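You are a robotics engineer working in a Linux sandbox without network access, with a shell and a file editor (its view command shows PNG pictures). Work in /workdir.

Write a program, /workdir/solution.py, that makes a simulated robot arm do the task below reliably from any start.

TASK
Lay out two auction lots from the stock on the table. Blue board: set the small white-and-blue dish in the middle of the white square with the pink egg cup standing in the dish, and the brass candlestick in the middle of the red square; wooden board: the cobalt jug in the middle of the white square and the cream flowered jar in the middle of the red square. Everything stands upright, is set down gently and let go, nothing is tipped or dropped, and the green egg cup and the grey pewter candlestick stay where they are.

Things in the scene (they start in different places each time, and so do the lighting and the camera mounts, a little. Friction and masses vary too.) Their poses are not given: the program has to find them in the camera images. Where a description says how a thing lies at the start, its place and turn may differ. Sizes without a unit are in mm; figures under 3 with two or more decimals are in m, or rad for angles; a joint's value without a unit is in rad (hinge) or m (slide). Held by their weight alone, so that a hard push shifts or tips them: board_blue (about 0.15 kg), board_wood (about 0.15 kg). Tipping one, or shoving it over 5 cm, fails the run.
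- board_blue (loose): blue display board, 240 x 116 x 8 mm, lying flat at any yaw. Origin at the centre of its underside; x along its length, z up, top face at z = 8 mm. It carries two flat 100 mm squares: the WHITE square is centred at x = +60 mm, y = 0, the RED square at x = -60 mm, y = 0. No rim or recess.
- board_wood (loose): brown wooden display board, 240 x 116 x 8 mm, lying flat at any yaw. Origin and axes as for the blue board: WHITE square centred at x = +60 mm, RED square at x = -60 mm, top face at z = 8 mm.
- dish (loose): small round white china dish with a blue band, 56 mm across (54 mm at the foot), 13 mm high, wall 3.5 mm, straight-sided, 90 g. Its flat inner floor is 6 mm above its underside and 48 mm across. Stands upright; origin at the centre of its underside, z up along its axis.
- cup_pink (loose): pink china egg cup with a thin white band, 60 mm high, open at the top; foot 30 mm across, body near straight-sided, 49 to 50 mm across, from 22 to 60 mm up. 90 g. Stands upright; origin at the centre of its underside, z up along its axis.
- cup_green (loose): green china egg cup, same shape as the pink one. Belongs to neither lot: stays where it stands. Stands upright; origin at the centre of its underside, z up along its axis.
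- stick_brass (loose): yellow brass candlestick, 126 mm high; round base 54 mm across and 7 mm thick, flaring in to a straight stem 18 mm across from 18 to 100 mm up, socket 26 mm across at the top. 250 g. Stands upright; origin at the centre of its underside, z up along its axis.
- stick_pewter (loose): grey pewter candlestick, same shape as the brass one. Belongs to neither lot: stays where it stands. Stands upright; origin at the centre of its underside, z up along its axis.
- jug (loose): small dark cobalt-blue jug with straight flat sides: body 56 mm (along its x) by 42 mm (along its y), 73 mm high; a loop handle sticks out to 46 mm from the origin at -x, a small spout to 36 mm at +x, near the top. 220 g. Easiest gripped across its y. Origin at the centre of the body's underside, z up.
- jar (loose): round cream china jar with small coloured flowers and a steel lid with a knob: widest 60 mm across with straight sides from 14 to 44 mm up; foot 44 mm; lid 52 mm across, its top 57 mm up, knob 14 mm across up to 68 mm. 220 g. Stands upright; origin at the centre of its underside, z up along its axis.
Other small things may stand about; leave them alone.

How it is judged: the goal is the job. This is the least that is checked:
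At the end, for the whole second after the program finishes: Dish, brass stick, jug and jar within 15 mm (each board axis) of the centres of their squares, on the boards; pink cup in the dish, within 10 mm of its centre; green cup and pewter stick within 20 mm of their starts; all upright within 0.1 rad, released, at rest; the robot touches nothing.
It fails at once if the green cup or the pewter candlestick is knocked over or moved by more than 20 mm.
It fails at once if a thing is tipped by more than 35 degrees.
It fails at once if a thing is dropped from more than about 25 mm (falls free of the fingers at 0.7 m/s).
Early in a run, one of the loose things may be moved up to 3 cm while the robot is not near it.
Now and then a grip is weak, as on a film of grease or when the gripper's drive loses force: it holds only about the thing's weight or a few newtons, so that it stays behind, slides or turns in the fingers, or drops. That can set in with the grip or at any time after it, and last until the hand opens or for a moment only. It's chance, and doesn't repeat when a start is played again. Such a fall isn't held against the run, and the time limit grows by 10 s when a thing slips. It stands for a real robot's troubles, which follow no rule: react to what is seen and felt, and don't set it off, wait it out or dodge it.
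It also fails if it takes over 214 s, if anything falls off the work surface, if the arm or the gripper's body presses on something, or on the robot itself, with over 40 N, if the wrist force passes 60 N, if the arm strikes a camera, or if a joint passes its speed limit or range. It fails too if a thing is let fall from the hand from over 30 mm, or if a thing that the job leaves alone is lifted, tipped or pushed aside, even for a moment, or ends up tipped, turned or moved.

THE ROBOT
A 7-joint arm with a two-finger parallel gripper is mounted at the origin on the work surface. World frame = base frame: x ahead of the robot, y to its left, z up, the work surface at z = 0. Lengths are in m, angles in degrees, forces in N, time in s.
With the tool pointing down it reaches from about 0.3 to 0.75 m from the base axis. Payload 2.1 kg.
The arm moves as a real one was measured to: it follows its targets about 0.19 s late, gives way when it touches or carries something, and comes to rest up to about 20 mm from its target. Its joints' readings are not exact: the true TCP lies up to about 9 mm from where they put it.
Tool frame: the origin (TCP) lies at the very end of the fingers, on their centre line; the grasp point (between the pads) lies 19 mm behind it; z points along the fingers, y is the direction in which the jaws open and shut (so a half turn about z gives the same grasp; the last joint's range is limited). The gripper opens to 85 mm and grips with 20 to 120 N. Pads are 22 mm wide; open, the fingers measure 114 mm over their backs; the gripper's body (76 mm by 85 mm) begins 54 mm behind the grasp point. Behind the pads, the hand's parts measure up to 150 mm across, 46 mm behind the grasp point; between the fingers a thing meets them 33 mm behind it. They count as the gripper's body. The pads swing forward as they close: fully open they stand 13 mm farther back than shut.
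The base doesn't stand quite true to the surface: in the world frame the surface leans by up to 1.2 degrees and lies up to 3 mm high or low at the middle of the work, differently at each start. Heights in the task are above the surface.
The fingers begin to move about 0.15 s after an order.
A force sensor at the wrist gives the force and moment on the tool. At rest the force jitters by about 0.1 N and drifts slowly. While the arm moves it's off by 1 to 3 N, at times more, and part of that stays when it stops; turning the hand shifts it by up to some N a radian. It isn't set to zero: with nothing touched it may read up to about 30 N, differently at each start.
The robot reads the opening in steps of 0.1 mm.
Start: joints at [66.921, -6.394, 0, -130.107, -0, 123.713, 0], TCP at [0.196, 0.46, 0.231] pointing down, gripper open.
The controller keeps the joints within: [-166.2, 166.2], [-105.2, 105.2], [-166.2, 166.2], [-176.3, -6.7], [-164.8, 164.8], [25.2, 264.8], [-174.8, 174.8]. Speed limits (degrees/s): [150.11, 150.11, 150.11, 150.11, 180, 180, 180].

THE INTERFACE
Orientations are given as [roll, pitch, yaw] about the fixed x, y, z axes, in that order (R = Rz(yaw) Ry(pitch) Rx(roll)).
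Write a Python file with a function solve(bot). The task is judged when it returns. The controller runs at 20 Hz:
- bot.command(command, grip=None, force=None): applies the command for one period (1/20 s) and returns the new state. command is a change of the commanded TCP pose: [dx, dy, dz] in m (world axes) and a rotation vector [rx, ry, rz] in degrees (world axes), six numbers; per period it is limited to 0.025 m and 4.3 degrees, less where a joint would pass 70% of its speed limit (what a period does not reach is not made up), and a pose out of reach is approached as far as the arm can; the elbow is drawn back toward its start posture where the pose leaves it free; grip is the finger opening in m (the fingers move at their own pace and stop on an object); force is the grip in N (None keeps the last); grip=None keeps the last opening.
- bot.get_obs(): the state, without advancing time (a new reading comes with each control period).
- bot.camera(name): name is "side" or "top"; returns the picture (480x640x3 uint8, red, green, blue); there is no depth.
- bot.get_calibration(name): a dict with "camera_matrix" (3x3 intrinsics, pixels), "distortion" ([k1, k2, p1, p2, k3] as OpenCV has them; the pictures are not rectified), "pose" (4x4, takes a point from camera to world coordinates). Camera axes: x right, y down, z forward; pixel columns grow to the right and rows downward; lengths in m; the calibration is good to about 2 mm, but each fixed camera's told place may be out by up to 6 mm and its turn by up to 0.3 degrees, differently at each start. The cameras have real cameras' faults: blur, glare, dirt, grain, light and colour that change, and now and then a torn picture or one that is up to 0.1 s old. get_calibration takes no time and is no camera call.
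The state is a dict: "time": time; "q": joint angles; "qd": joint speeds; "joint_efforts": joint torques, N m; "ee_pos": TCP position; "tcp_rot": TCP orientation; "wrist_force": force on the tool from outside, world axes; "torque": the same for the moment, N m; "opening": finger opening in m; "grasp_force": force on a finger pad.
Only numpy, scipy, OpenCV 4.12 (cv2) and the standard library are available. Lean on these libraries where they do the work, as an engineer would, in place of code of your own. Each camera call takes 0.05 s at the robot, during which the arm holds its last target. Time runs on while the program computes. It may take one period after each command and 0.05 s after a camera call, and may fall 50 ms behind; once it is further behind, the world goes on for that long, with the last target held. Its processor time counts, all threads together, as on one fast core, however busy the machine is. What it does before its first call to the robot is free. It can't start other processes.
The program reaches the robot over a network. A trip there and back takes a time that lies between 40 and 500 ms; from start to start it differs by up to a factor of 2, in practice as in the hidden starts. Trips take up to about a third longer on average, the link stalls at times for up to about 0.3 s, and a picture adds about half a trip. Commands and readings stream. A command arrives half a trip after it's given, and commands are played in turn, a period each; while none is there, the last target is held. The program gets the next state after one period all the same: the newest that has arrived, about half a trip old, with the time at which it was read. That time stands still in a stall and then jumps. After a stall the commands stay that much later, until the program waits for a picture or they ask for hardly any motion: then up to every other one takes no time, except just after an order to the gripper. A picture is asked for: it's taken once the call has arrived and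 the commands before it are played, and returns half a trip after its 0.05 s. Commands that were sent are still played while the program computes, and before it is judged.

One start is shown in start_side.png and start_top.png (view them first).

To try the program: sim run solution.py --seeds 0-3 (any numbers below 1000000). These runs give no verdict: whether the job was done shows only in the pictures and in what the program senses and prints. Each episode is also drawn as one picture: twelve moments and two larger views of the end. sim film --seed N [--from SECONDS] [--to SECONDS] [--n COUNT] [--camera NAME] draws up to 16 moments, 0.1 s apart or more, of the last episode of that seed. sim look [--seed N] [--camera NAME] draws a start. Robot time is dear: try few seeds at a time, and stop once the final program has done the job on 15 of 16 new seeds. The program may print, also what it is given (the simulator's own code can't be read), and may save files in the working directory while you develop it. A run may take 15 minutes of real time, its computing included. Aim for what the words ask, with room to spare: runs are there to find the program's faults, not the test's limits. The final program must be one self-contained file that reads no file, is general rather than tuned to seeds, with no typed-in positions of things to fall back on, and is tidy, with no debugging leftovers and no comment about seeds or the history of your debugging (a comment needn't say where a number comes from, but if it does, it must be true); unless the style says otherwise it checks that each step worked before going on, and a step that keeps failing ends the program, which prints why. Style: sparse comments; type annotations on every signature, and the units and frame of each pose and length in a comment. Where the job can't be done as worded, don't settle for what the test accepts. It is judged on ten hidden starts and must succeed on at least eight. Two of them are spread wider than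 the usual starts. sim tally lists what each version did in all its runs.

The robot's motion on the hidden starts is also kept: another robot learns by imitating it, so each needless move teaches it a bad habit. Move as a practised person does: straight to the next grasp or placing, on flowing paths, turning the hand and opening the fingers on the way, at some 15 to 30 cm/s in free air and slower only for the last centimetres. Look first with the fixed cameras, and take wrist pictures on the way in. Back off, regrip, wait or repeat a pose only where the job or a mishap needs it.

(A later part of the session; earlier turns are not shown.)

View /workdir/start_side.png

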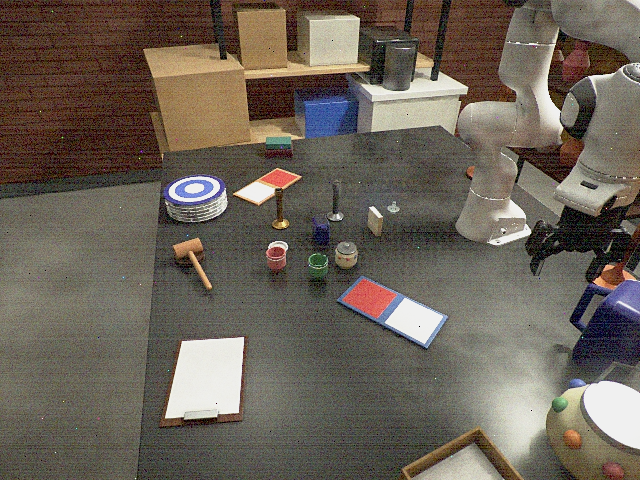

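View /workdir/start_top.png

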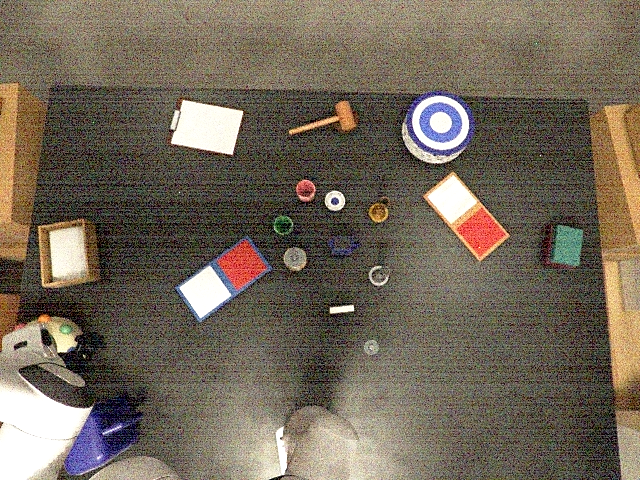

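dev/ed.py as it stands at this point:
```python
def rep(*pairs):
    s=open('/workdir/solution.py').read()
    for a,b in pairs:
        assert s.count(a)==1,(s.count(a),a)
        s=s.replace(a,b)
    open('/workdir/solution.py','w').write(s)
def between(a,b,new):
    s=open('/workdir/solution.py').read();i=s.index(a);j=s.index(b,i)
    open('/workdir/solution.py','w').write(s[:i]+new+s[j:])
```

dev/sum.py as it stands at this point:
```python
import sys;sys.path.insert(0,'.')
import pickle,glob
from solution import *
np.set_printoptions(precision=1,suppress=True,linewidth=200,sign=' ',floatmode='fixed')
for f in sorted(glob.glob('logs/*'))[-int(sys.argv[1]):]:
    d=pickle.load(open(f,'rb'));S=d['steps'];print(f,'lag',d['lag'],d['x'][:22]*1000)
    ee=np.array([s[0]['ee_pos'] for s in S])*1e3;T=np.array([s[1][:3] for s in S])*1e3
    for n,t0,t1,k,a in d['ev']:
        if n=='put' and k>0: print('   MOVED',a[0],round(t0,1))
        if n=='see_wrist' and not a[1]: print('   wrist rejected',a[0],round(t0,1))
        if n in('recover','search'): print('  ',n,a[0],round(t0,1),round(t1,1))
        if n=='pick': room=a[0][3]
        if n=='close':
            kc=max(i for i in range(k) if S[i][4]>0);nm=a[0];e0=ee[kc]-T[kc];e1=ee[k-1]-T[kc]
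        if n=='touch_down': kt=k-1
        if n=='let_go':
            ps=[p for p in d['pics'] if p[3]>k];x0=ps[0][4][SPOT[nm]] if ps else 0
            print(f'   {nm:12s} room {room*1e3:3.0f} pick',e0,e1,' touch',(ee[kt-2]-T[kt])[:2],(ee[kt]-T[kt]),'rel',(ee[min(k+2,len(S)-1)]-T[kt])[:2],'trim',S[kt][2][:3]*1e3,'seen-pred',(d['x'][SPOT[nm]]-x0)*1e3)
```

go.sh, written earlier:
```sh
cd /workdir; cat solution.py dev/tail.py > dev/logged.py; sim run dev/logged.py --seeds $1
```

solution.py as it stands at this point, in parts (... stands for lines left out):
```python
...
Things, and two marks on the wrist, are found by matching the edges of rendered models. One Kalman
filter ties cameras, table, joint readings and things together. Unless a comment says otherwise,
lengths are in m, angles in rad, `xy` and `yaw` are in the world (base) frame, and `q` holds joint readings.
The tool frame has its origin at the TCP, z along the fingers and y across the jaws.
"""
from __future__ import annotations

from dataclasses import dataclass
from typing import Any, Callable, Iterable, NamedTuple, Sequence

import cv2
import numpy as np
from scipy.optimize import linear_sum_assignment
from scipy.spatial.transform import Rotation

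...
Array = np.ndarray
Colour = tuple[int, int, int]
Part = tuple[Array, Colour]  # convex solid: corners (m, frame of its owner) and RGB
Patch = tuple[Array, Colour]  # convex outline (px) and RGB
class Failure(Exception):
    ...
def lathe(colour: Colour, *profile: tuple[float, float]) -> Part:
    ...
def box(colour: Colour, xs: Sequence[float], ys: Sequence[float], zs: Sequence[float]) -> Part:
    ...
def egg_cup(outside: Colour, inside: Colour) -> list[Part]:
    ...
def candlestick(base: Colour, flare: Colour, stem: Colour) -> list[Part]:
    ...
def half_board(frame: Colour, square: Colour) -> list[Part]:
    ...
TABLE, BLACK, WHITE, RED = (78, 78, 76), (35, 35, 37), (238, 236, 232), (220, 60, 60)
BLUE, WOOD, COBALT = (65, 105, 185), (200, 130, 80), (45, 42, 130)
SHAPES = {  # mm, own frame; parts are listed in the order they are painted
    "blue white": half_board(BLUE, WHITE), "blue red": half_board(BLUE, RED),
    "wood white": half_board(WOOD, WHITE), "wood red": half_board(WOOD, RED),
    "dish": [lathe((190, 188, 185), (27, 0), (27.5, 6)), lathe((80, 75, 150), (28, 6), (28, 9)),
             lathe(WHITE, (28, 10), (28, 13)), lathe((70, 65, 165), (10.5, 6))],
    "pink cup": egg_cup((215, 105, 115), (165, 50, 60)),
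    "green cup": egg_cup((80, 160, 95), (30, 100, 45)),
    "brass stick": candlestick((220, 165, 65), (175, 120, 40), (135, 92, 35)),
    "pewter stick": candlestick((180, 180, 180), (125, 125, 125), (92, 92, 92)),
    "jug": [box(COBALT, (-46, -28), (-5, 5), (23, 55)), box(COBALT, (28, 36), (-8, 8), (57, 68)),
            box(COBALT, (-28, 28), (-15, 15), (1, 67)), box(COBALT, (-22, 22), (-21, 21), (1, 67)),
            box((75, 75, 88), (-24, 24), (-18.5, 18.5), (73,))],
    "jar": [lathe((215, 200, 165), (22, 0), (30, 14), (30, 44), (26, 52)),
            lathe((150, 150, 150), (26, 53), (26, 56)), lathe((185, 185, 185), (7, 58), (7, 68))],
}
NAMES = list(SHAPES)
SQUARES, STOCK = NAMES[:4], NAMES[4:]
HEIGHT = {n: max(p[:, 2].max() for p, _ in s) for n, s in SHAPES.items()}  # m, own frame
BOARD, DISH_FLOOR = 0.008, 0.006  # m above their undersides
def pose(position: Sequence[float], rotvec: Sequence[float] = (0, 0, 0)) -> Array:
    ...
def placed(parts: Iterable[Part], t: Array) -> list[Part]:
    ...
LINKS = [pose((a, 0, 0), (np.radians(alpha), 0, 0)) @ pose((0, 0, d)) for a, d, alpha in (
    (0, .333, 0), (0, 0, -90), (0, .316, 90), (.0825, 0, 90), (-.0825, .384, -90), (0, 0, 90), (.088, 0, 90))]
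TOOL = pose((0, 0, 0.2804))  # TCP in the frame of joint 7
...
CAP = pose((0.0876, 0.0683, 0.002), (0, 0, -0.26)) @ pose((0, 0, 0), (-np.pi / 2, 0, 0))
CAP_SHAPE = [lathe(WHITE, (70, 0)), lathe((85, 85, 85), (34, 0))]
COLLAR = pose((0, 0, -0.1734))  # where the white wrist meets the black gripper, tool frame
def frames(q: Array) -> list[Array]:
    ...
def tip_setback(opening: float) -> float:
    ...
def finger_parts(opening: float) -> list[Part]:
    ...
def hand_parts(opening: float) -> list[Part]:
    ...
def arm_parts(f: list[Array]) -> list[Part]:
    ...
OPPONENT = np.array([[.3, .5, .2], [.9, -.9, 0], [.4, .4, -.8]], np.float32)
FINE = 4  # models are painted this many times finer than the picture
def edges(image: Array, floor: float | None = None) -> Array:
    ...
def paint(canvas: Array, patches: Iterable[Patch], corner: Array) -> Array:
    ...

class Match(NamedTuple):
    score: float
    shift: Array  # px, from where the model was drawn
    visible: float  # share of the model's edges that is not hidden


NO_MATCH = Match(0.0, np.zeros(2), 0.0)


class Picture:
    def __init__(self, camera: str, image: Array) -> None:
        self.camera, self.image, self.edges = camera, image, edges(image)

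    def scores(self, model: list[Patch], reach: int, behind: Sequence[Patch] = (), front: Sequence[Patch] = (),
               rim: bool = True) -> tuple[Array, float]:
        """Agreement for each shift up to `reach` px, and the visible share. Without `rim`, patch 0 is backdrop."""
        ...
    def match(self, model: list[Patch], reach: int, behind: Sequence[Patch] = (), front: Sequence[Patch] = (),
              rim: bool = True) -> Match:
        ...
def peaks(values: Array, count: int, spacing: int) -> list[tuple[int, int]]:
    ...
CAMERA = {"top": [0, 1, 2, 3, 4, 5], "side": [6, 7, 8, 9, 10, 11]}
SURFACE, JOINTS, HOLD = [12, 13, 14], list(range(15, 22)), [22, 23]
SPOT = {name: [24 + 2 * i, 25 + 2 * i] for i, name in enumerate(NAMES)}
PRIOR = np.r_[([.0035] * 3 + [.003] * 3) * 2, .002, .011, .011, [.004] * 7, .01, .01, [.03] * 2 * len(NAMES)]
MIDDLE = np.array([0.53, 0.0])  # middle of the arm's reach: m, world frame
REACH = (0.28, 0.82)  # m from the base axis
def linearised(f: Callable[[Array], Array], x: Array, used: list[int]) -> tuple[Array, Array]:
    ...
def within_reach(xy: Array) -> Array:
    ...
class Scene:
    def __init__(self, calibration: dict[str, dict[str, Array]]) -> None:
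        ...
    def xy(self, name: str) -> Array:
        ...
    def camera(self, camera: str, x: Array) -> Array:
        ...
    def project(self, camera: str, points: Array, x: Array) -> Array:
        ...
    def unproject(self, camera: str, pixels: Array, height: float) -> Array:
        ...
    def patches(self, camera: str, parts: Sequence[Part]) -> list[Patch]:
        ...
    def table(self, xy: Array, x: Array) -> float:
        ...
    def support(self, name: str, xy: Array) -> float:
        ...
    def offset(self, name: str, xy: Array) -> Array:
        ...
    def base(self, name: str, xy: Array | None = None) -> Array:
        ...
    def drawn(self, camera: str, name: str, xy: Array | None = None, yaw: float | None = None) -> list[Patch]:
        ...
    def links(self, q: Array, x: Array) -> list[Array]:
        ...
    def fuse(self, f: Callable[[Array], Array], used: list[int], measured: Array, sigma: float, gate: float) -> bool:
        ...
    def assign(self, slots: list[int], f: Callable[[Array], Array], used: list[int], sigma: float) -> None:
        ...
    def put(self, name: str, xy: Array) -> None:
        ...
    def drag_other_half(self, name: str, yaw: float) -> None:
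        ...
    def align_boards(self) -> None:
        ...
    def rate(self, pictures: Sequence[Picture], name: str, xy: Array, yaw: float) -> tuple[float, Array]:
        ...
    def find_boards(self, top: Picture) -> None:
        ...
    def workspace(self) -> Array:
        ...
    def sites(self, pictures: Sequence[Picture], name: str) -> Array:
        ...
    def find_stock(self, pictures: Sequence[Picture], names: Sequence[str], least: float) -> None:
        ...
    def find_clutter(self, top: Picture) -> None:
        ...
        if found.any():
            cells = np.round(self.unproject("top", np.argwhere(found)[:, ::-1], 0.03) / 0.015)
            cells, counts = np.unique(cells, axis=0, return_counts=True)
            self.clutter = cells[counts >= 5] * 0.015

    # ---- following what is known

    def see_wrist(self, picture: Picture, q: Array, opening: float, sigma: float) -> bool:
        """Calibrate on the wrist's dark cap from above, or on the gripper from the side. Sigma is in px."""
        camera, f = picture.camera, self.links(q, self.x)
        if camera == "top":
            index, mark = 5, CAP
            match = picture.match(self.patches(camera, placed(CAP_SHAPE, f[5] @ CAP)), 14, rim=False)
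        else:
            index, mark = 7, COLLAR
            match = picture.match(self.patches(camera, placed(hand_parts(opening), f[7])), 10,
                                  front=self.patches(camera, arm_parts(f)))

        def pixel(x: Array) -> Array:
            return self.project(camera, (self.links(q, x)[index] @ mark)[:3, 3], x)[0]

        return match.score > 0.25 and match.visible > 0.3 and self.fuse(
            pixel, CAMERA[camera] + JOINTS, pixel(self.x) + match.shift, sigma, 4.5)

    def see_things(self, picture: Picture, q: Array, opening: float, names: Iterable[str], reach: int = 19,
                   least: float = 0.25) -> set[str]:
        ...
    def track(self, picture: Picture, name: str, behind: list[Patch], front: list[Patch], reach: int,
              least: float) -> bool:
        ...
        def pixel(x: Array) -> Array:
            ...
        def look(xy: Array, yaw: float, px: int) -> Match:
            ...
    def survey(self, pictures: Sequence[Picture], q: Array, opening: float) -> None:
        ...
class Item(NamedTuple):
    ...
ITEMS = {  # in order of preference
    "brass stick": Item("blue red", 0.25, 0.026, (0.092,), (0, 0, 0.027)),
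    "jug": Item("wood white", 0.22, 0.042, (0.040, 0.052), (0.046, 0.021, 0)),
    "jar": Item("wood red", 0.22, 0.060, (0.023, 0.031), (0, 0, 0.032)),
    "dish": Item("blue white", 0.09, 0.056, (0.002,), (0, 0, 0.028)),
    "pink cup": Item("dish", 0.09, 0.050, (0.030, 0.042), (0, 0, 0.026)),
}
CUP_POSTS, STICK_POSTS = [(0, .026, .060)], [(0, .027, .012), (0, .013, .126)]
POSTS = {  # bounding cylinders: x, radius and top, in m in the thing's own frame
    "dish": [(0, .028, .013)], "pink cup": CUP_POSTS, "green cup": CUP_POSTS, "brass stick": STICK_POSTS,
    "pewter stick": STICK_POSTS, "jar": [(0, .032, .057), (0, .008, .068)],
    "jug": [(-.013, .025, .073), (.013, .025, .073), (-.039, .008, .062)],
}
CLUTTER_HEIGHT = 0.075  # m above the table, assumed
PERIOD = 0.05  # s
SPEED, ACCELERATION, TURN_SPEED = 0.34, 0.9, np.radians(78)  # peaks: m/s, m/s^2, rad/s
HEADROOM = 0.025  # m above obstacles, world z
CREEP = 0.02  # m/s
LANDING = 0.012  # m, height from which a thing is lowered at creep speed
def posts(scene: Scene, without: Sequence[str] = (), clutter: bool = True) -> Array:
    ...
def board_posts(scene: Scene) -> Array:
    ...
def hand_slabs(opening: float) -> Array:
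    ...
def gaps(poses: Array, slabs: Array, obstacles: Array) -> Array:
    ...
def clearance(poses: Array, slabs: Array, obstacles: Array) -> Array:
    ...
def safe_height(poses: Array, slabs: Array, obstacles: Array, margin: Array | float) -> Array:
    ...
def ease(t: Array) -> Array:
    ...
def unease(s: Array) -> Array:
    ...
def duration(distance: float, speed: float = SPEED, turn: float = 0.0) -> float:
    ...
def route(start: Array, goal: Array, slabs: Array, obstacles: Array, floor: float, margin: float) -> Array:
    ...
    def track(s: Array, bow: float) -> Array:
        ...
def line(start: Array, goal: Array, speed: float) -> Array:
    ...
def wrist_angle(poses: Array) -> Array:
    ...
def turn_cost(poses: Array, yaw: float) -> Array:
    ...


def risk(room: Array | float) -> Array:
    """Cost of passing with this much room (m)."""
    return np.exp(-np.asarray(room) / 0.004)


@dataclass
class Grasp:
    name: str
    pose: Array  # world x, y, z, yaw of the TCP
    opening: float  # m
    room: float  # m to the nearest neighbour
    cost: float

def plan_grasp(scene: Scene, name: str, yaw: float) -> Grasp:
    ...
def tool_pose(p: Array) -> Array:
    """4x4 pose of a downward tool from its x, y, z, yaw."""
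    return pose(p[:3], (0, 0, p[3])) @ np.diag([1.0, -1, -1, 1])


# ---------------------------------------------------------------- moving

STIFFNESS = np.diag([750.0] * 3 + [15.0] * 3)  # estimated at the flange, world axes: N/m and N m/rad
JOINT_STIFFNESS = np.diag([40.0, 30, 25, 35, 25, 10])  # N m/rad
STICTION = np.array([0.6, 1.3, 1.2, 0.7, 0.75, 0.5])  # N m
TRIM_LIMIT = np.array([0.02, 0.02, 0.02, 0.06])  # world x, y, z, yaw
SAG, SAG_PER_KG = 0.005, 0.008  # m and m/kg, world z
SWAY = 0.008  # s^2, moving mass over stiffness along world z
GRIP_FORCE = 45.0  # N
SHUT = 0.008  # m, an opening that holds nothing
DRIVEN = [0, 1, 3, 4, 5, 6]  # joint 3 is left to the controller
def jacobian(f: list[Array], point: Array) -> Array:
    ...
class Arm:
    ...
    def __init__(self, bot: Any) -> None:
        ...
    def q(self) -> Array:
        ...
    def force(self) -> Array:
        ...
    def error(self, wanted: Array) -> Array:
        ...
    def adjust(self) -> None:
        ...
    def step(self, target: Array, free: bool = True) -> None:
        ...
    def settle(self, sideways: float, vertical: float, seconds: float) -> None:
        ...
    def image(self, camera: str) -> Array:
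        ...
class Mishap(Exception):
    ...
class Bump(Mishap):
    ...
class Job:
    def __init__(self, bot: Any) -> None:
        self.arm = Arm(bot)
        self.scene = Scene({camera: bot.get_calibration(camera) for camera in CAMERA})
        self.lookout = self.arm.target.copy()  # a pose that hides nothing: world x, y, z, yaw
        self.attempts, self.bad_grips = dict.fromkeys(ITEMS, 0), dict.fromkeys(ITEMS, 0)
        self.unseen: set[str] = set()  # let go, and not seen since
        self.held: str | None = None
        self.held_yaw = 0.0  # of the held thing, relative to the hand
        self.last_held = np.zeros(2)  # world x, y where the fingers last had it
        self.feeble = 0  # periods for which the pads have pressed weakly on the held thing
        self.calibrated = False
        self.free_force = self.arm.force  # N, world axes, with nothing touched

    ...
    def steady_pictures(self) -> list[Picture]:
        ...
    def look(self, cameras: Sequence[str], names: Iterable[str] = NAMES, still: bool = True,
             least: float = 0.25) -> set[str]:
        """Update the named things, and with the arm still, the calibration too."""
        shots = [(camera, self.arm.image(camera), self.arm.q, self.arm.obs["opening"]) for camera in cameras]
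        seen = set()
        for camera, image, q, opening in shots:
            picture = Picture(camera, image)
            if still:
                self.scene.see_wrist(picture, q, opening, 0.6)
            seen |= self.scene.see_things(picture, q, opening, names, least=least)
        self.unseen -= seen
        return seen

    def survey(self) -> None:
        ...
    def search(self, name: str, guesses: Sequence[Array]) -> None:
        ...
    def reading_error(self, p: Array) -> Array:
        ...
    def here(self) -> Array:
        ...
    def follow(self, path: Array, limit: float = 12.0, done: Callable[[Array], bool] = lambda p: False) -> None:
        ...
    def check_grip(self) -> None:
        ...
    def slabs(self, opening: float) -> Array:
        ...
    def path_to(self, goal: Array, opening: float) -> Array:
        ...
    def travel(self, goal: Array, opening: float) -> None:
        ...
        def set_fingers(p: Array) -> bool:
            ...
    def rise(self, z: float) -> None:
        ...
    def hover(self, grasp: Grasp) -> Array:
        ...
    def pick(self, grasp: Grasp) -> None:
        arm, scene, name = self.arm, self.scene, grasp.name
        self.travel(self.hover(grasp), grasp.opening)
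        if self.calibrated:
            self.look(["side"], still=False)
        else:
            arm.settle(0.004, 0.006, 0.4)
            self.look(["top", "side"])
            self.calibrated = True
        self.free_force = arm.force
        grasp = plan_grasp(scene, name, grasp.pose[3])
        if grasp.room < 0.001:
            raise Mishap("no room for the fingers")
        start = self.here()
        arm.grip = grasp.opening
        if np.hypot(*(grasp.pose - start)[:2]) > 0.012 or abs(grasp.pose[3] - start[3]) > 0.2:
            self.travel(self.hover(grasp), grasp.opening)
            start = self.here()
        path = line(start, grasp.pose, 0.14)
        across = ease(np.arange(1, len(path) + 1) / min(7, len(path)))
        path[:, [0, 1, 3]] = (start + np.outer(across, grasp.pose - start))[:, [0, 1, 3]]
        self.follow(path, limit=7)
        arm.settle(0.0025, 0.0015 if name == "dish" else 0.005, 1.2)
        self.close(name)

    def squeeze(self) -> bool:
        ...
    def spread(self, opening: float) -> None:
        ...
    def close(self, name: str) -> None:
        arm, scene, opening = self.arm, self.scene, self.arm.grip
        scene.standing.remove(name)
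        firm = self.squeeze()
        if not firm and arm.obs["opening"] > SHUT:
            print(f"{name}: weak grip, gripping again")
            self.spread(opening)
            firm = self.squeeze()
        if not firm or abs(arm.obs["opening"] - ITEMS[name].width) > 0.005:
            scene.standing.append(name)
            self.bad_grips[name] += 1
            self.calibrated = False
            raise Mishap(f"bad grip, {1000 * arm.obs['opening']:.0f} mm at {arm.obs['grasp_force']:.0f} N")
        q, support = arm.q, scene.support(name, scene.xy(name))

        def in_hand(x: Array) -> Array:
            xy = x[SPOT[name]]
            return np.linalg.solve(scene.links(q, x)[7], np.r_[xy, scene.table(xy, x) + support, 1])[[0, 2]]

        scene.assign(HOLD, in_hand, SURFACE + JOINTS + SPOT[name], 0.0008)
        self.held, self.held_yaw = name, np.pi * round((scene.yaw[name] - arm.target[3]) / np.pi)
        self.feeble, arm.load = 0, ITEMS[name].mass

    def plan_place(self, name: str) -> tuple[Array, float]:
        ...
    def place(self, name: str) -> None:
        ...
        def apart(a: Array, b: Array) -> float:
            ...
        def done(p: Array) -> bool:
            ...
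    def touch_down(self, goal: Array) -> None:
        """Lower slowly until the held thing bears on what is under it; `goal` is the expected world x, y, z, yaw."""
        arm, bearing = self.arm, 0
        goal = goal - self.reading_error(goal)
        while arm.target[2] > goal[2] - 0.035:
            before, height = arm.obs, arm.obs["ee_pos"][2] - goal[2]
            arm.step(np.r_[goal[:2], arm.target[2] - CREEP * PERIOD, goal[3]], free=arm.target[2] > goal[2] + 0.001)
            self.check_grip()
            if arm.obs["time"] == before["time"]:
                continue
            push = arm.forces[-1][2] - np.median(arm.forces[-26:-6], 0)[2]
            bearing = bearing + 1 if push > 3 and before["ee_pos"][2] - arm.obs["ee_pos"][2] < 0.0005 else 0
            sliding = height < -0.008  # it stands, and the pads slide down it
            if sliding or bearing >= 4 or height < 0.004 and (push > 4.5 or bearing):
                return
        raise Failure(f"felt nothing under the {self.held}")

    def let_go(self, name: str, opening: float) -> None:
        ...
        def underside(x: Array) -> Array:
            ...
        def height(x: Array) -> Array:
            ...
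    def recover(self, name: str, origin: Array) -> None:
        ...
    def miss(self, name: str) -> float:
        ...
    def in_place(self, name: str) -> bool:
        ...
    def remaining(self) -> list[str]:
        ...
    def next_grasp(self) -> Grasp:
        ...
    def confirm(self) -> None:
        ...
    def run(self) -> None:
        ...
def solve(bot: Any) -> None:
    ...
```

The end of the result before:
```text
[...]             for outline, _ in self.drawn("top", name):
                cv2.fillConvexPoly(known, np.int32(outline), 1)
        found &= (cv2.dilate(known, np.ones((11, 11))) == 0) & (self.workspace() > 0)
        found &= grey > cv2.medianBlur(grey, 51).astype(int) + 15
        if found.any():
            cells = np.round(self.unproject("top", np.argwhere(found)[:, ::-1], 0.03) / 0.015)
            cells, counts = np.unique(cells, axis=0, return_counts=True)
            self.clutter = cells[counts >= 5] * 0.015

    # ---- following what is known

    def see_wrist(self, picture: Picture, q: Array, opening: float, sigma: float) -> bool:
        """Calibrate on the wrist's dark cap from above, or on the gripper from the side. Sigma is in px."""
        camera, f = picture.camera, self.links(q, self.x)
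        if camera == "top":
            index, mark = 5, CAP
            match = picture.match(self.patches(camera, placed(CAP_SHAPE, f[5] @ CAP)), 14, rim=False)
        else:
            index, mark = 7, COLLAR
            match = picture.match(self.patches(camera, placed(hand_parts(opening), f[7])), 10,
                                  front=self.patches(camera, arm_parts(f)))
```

```bash
cd /workdir; python3 - <<'E'
import sys;sys.path.insert(0,'dev')
from ed import *
rep(("NO_MATCH = Match(0.0, np.zeros(2), 0.0)\n\n\n",""),("from dataclasses import dataclass\n",""),("@dataclass\nclass Grasp:","class Grasp(NamedTuple):"),
("# estimated at the flange, world axes","# as modelled at the flange, world axes"),
("        self.calibrated = False\n        self.free_force","        self.calibrated: set[str] = set()  # cameras that have seen the wrist\n        self.free_force"),
("            self.calibrated = False\n","            self.calibrated.clear()\n"),
("        if self.calibrated:\n","        if self.calibrated == set(CAMERA):\n"),("            self.calibrated = True\n",""),
("""            if still:
                self.scene.see_wrist(picture, q, opening, 0.6)
""","""            if still and self.scene.see_wrist(picture, q, opening):
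                self.calibrated.add(camera)
"""),
("opening: float, sigma: float) -> bool:","opening: float) -> bool:"),(" from the side. Sigma is in px."," from the side."),("match.shift, sigma, 4.5)","match.shift, 0.6, 4.5)"),
)
E
awk 'length>120{print FILENAME":"NR": "length}' solution.py; python3 dev/t6.py | awk '{print $3}' | sort | uniq -c; sim run solution.py --seeds 200-207
```

```text
     42 low
seed 200: ran (53.28 s, 2.52 s of it while the program computed)
  peaks (forces smoothed over 0.04 s; joint_speed as a share of its limit): {'wrist_N': 9.83, 'joint_speed': 0.44}
  printed:
    dish: the grip weakened, setting it back down
    Done; mm off centre: brass stick 5, jug 5, jar 2, dish 1, pink cup 1
seed 201: ran (54.56 s, 2.01 s of it while the program computed)
  peaks (forces smoothed over 0.04 s; joint_speed as a share of its limit): {'wrist_N': 10.27, 'joint_speed': 0.45}
  printed:
    dish: the grip weakened, setting it back down
    Done; mm off centre: brass stick 4, jug 3, jar 6, dish 6, pink cup 3
seed 202: ran (50.82 s, 1.98 s of it while the program computed)
  peaks (forces smoothed over 0.04 s; joint_speed as a share of its limit): {'wrist_N': 9.93, 'joint_speed': 0.53}
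  printed:
    Done; mm off centre: brass stick 4, jug 2, jar 5, dish 2, pink cup 4
seed 203: ran (56.97 s, 1.99 s of it while the program computed)
  peaks (forces smoothed over 0.04 s; joint_speed as a share of its limit): {'wrist_N': 7.91, 'joint_speed': 0.24}
  printed:
    Done; mm off centre: brass stick 1, jug 10, jar 2, dish 3, pink cup 5
seed 204: ran (47.63 s, 2.36 s of it while the program computed)
  peaks (forces smoothed over 0.04 s; joint_speed as a share of its limit): {'wrist_N': 10.64, 'joint_speed': 0.6}
  printed:
    Done; mm off centre: brass stick 11, jug 4, jar 2, dish 2, pink cup 3
seed 205: ran (50.62 s, 1.93 s of it while the program computed)
  peaks (forces smoothed over 0.04 s; joint_speed as a share of its limit): {'wrist_N': 9.79, 'joint_speed': 0.3}
  printed:
    Done; mm off centre: brass stick 1, jug 7, jar 7, dish 3, pink cup 3
seed 206: ran (47.27 s, 1.94 s of it while the program computed)
  peaks (forces smoothed over 0.04 s; joint_speed as a share of its limit): {'wrist_N': 10.44, 'joint_speed': 0.4}
  printed:
    Done; mm off centre: brass stick 3, jug 4, jar 7, dish 5, pink cup 1
seed 207: ran (59.71 s, 2.28 s of it while the program computed)
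  peaks (forces smoothed over 0.04 s; joint_speed as a share of its limit): {'wrist_N': 7.95, 'joint_speed': 0.33}
  printed:
    jar: the grip weakened, setting it back down
    Done; mm off centre: brass stick 10, jug 6, jar 1, dish 2, pink cup 2
seed 200 drawn, picture: /workdir/pics/film_72_200.png
seed 201 drawn, picture: /workdir/pics/film_72_201.png
seed 202 drawn, picture: /workdir/pics/film_72_202.png
seed 203 drawn, picture: /workdir/pics/film_72_203.png
seed 204 drawn, picture: /workdir/pics/film_72_204.png
seed 205 drawn, picture: /workdir/pics/film_72_205.png
seed 206 drawn, picture: /workdir/pics/film_72_206.png
seed 207 drawn, picture: /workdir/pics/film_72_207.png
8 run
```

```bash
cd /workdir; python3 - <<'E'
import pickle,glob,numpy as np
for f in sorted(glob.glob('logs/*'))[:17]:
    S=pickle.load(open(f,'rb'))['steps'];print(f[-20:],{n:round(min(s[0]['grasp_force'] for s in S if s[6]==n)) for n in {s[6] for s in S}-{None}})
E
bash dev/go.sh 203,204,207,200 | grep -v drawn; python3 dev/sum.py 4
```

```text
1799221128_17351.pkl {'jug': 48, 'pink cup': 47, 'brass stick': 44, 'jar': 50, 'dish': 47}
1799221259_31723.pkl {'jug': 49, 'pink cup': 47, 'brass stick': 44, 'jar': 50, 'dish': 46}
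1799221260_46474.pkl {'jug': 48, 'pink cup': 47, 'brass stick': 44, 'jar': 50, 'dish': 49}
1799221261_82965.pkl {'jug': 48, 'pink cup': 46, 'brass stick': 46, 'jar': 51, 'dish': 47}
1799221267_99817.pkl {'jug': 48, 'pink cup': 47, 'brass stick': 44, 'jar': 50, 'dish': 47}
1799221708_82886.pkl {'jug': 49, 'pink cup': 47, 'brass stick': 44, 'jar': 51, 'dish': 48}
1799221709_10164.pkl {'jug': 47, 'pink cup': 47, 'brass stick': 44, 'jar': 51, 'dish': 47}
1799221714_37803.pkl {'jug': 47, 'pink cup': 47, 'brass stick': 44, 'jar': 50, 'dish': 49}
1799221714_97602.pkl {'jug': 45, 'pink cup': 47, 'brass stick': 44, 'jar': 50, 'dish': 47}
/1799221792_5517.pkl {'jug': 48, 'pink cup': 47, 'brass stick': 44, 'jar': 51, 'dish': 47}
1799221795_35893.pkl {'jug': 26, 'pink cup': 46, 'brass stick': 44, 'jar': 50, 'dish': 49}
1799221806_54789.pkl {'jug': 48, 'pink cup': 46, 'brass stick': 44, 'jar': 52, 'dish': 47}
1799221823_28558.pkl {'jug': 47, 'pink cup': 46, 'brass stick': 46, 'jar': 0, 'dish': 47}
1799222101_61324.pkl {'jug': 49, 'pink cup': 46, 'brass stick': 45, 'jar': 50, 'dish': 47}
1799222104_47638.pkl {'jug': 48, 'pink cup': 46, 'brass stick': 44, 'jar': 51, 'dish': 47}
1799222106_84388.pkl {'jug': 48, 'pink cup': 47, 'brass stick': 44, 'jar': 19, 'dish': 47}
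1799222108_65406.pkl {'jug': 48, 'pink cup': 47, 'brass stick': 44, 'jar': 28, 'dish': 47}
seed 203: ran (63.33 s, 2.53 s of it while the program computed)
  peaks (forces smoothed over 0.04 s; joint_speed as a share of its limit): {'wrist_N': 8.02, 'joint_speed': 0.24}
  printed:
    brass stick: the grip weakened, setting it back down
    Done; mm off centre: brass stick 2, jug 10, jar 2, dish 2, pink cup 7
    log /workdir/logs/1799223113_82637.pkl
seed 204: ran (47.87 s, 2.02 s of it while the program computed)
  peaks (forces smoothed over 0.04 s; joint_speed as a share of its limit): {'wrist_N': 9.91, 'joint_speed': 0.6}
  printed:
    Done; mm off centre: brass stick 10, jug 4, jar 2, dish 2, pink cup 2
    log /workdir/logs/1799223085_91732.pkl
seed 207: ran (54.12 s, 2.08 s of it while the program computed)
  peaks (forces smoothed over 0.04 s; joint_speed as a share of its limit): {'wrist_N': 8.16, 'joint_speed': 0.33}
  printed:
    Done; mm off centre: brass stick 9, jug 5, jar 1, dish 2, pink cup 2
    log /workdir/logs/1799223092_84705.pkl
seed 200: ran (47.17 s, 2.02 s of it while the program computed)
  peaks (forces smoothed over 0.04 s; joint_speed as a share of its limit): {'wrist_N': 11.45, 'joint_speed': 0.44}
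  printed:
    Done; mm off centre: brass stick 5, jug 5, jar 3, dish 1, pink cup 1
    log /workdir/logs/1799223083_81234.pkl
4 run
logs/1799223083_81234.pkl lag 6 [-1.3 -0.2  4.7  1.9 -3.2  1.7 -0.9 -2.3  3.8  1.9 -1.6 -1.7  0.7 14.3 -4.8  0.6  1.5  5.2 -1.5  4.5 -3.3  0.0]
   MOVED jug 6.2
   brass stick  room  37 pick [ 1.6 -0.9  3.5] [ 2.4  0.1  0.1]  touch [ 0.1 -2.3] [ 0.3 -1.6  6.4] rel [ 1.2 -0.9] trim [ 1.5  1.3  0.1] seen-pred [-4.3  4.4]
   jug          room  29 pick [-1.2  2.1  0.2] [-0.2  1.4 -0.1]  touch [ 0.5  3.9] [  0.5   3.7  10.1] rel [ 1.6  2.9] trim [ 0.4  0.1 -0.0] seen-pred [ 2.4  1.7]
   jar          room  58 pick [-2.3 -0.3 -0.3] [ 2.9  0.2  2.6]  touch [-0.5  1.4] [-0.1  1.6  6.8] rel [ 2.5  0.9] trim [ 1.3 -0.0 -0.2] seen-pred [ 2.3 -0.0]
   dish         room  16 pick [ 1.1 -1.7  1.2] [ 4.2  0.1  2.6]  touch [ 0.8 -1.3] [ 1.2 -1.2 11.6] rel [ 2.5 -1.4] trim [ 0.2  0.8 -0.1] seen-pred [ 0.0  1.3]
   pink cup     room  72 pick [-0.4  0.5  4.1] [ 0.4  0.6  1.3]  touch [ 0.7 -0.0] [ 0.8 -0.0 12.1] rel [ 1.5 -0.4] trim [ 1.4 -4.1 -0.4] seen-pred [-0.2  1.0]
logs/1799223085_91732.pkl lag 6 [ 0.4  2.4  1.3 -3.0 -2.0  0.1 -1.3 -1.2 -3.2 -0.2  1.4  0.9  1.1  5.1  6.3  2.7  1.6  2.2 -1.9  1.8  0.0  0.0]
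   MOVED dish 7.1
   brass stick  room  35 pick [ 0.9 -0.2  3.8] [ 0.9 -0.5  0.5]  touch [-3.9 -4.4] [-3.5 -4.4  8.8] rel [-0.5 -3.9] trim [ 2.0  0.9  0.0] seen-pred [-1.5 -1.8]
   jug          room  51 pick [-2.3  0.9  0.8] [-1.2 -0.2  0.2]  touch [-1.1  2.9] [-0.8  3.1 11.6] rel [ 1.3  2.4] trim [ 0.9 -0.1 -0.0] seen-pred [ 2.6 -0.4]
   jar          room  27 pick [-2.4  0.8  0.3] [ 0.0 -0.3  2.2]  touch [-0.3  0.7] [  0.2   0.4  13.4] rel [ 1.3 -0.2] trim [ 1.4 -1.2 -0.2] seen-pred [ 2.2 -0.5]
   dish         room  28 pick [-1.0 -1.3  0.7] [ 3.4 -1.4  3.5]  touch [-2.8 -0.6] [-2.2 -0.5 10.1] rel [-0.8 -0.4] trim [ 0.3  1.0 -0.4] seen-pred [ 3.6 -0.7]
   pink cup     room  63 pick [-2.5 -0.4  1.5] [-1.3 -0.3  2.5]  touch [ 0.4  0.3] [  0.8   0.4  10.5] rel [ 1.3  0.4] trim [ 0.1 -0.8 -0.7] seen-pred [ 1.7 -0.3]
logs/1799223092_84705.pkl lag 7 [  1.2  -1.7   5.1   1.7  -1.6   0.0   3.0  -1.5   0.5   0.6   3.6   1.6   1.3 -14.0  -1.9   3.7   2.4   5.5  -0.9   1.7  -1.9  -0.0]
   MOVED blue white 7.4
   MOVED blue red 7.4
   brass stick  room  72 pick [ 0.8 -0.7  3.1] [ 1.5 -0.5  0.6]  touch [-1.8 -3.9] [-1.4 -3.7  8.0] rel [ 0.6 -2.7] trim [ 2.4  2.2  0.0] seen-pred [-1.8 -1.2]
   jug          room  20 pick [-0.7  0.8  4.8] [ 2.6  0.4  1.1]  touch [ 0.2  4.1] [ 0.2  4.0  6.4] rel [ 1.6  2.0] trim [ 0.5 -0.8 -0.0] seen-pred [ 0.9  1.4]
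   jar          room  90 pick [-1.7 -0.5  2.7] [-0.8 -0.7  0.4]  touch [-1.7  0.9] [-1.5  0.8 10.7] rel [-0.9  0.3] trim [ 0.7 -0.1  0.0] seen-pred [ 1.7  0.1]
   dish         room  26 pick [-1.0 -2.0 -0.3] [ 3.5 -1.2  2.6]  touch [ 2.4 -2.6] [ 2.6 -2.3 15.3] rel [ 3.4 -1.3] trim [ 0.1  0.1 -0.0] seen-pred [-0.6  1.8]
   pink cup     room 100 pick [-1.7  1.1  3.8] [-0.7  0.7  0.3]  touch [ 0.3 -2.0] [ 0.9 -1.7 11.3] rel [ 2.5 -1.4] trim [-0.0  1.7 -0.1] seen-pred [-0.2  0.5]
logs/1799223113_82637.pkl lag 9 [  4.0  -0.2   3.3   0.6   3.0   1.3  -0.6   0.7   2.6   0.3  -1.5  -2.5   1.8   8.0 -11.1   2.5   2.1   5.2  -0.8   6.1  -1.7   0.1]
   MOVED dish 7.0
   brass stick  room  24 pick [ 2.3 -0.8 -0.5] [ 1.7 -0.3 -0.8]  touch [-1.1  0.9] [-1.4  0.9 17.2] rel [ 0.4  0.8] trim [-2.5  1.4  0.3] seen-pred [-19.2 454.6]
   brass stick  room  26 pick [ 0.1 -0.2  3.2] [ 0.8 -0.6 -0.6]  touch [ 2.9 -2.2] [ 3.4 -1.9 14.0] rel [ 4.8 -1.3] trim [ 0.6  0.4 -0.0] seen-pred [-2.3  0.4]
   jug          room  19 pick [-1.2  2.1 -0.2] [ 2.4  0.6  1.3]  touch [ 1.8  2.7] [ 1.8  2.6  9.9] rel [ 3.0  1.3] trim [ 0.8 -0.2 -0.1] seen-pred [ 5.3  2.8]
   jar          room 100 pick [-2.4 -0.6  1.9] [ 2.2 -1.7  2.3]  touch [-0.6  1.0] [-0.2  0.7 12.0] rel [ 1.1  0.5] trim [ 0.9  0.3 -0.2] seen-pred [ 2.1 -0.7]
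   dish         room  47 pick [ 0.2 -2.4 -0.2] [ 1.8 -0.5  0.5]  touch [-0.6 -1.6] [-0.3 -1.4 11.0] rel [ 2.0 -0.6] trim [ 0.3  1.6 -0.3] seen-pred [ 2.5  0.7]
   pink cup     room 100 pick [-1.7  1.7 -1.4] [ 1.6  0.5  0.8]  touch [-0.8 -4.3] [ 0.1 -3.9 13.5] rel [ 1.9 -3.0] trim [ 1.9  2.0 -0.1] seen-pred [ 1.6 -2.3]
```

```bash
cd /workdir; python3 - <<'E'
import sys;sys.path.insert(0,'dev')
from ed import *
rep(("        arm, bearing = self.arm, 0\n","        arm, bearing, patience = self.arm, 0, 20\n"),
("""            arm.step(np.r_[goal[:2], arm.target[2] - CREEP * PERIOD, goal[3]], free=arm.target[2] > goal[2] + 0.001)
""","""            speed = CREEP
            if patience and 0.002 < arm.target[2] - goal[2] < 0.007 and np.hypot(*arm.error(goal)[:2]) > 0.0025:
                speed, patience = CREEP / 6, patience - 1  # not yet centred
            arm.step(np.r_[goal[:2], arm.target[2] - speed * PERIOD, goal[3]], free=arm.target[2] > goal[2] + 0.001)
"""),
("""            if sliding or bearing >= 4 or height < 0.004 and (push > 4.5 or bearing):""","""            if sliding or bearing >= 4 and push > 4.5 or height < 0.004 and (push > 4.5 or bearing):"""))
E
awk 'length>120{print FILENAME":"NR": "length}' solution.py; sim run solution.py --seeds 300-307 | grep -v "drawn"
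```

```text
seed 300: ran (51.11 s, 1.77 s of it while the program computed)
  peaks (forces smoothed over 0.04 s; joint_speed as a share of its limit): {'wrist_N': 9.01, 'joint_speed': 0.35}
  printed:
    Done; mm off centre: brass stick 4, jug 1, jar 1, dish 3, pink cup 2
seed 301: ran (53.52 s, 2.1 s of it while the program computed)
  peaks (forces smoothed over 0.04 s; joint_speed as a share of its limit): {'wrist_N': 7.96, 'joint_speed': 0.38}
  printed:
    Done; mm off centre: brass stick 7, jug 2, jar 2, dish 3, pink cup 5
seed 302: ran (60.26 s, 2.21 s of it while the program computed)
  peaks (forces smoothed over 0.04 s; joint_speed as a share of its limit): {'wrist_N': 9.43, 'joint_speed': 0.5}
  printed:
    jar: the grip weakened, setting it back down
    Done; mm off centre: brass stick 11, jug 4, jar 1, dish 2, pink cup 3
seed 303: ran (56.96 s, 2.08 s of it while the program computed)
  peaks (forces smoothed over 0.04 s; joint_speed as a share of its limit): {'wrist_N': 8.78, 'joint_speed': 0.56}
  printed:
    Done; mm off centre: brass stick 2, jug 2, jar 2, dish 5, pink cup 5
seed 304: ran (48.28 s, 2.15 s of it while the program computed)
  peaks (forces smoothed over 0.04 s; joint_speed as a share of its limit): {'wrist_N': 7.16, 'joint_speed': 0.45}
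  printed:
    Done; mm off centre: brass stick 1, jug 5, jar 6, dish 5, pink cup 1
seed 305: ran (65.58 s, 2.04 s of it while the program computed)
  peaks (forces smoothed over 0.04 s; joint_speed as a share of its limit): {'wrist_N': 8.37, 'joint_speed': 0.4}
  printed:
    jug: the grip weakened, setting it back down
    Done; mm off centre: brass stick 3, jug 2, jar 1, dish 7, pink cup 3
seed 306: ran (48.03 s, 1.82 s of it while the program computed)
  peaks (forces smoothed over 0.04 s; joint_speed as a share of its limit): {'wrist_N': 7.09, 'joint_speed': 0.47}
  printed:
    Done; mm off centre: brass stick 5, jug 2, jar 3, dish 5, pink cup 2
seed 307: ran (51.73 s, 1.99 s of it while the program computed)
  peaks (forces smoothed over 0.04 s; joint_speed as a share of its limit): {'wrist_N': 7.01, 'joint_speed': 0.29}
  printed:
    Done; mm off centre: brass stick 3, jug 5, jar 5, dish 7, pink cup 1
8 run
```

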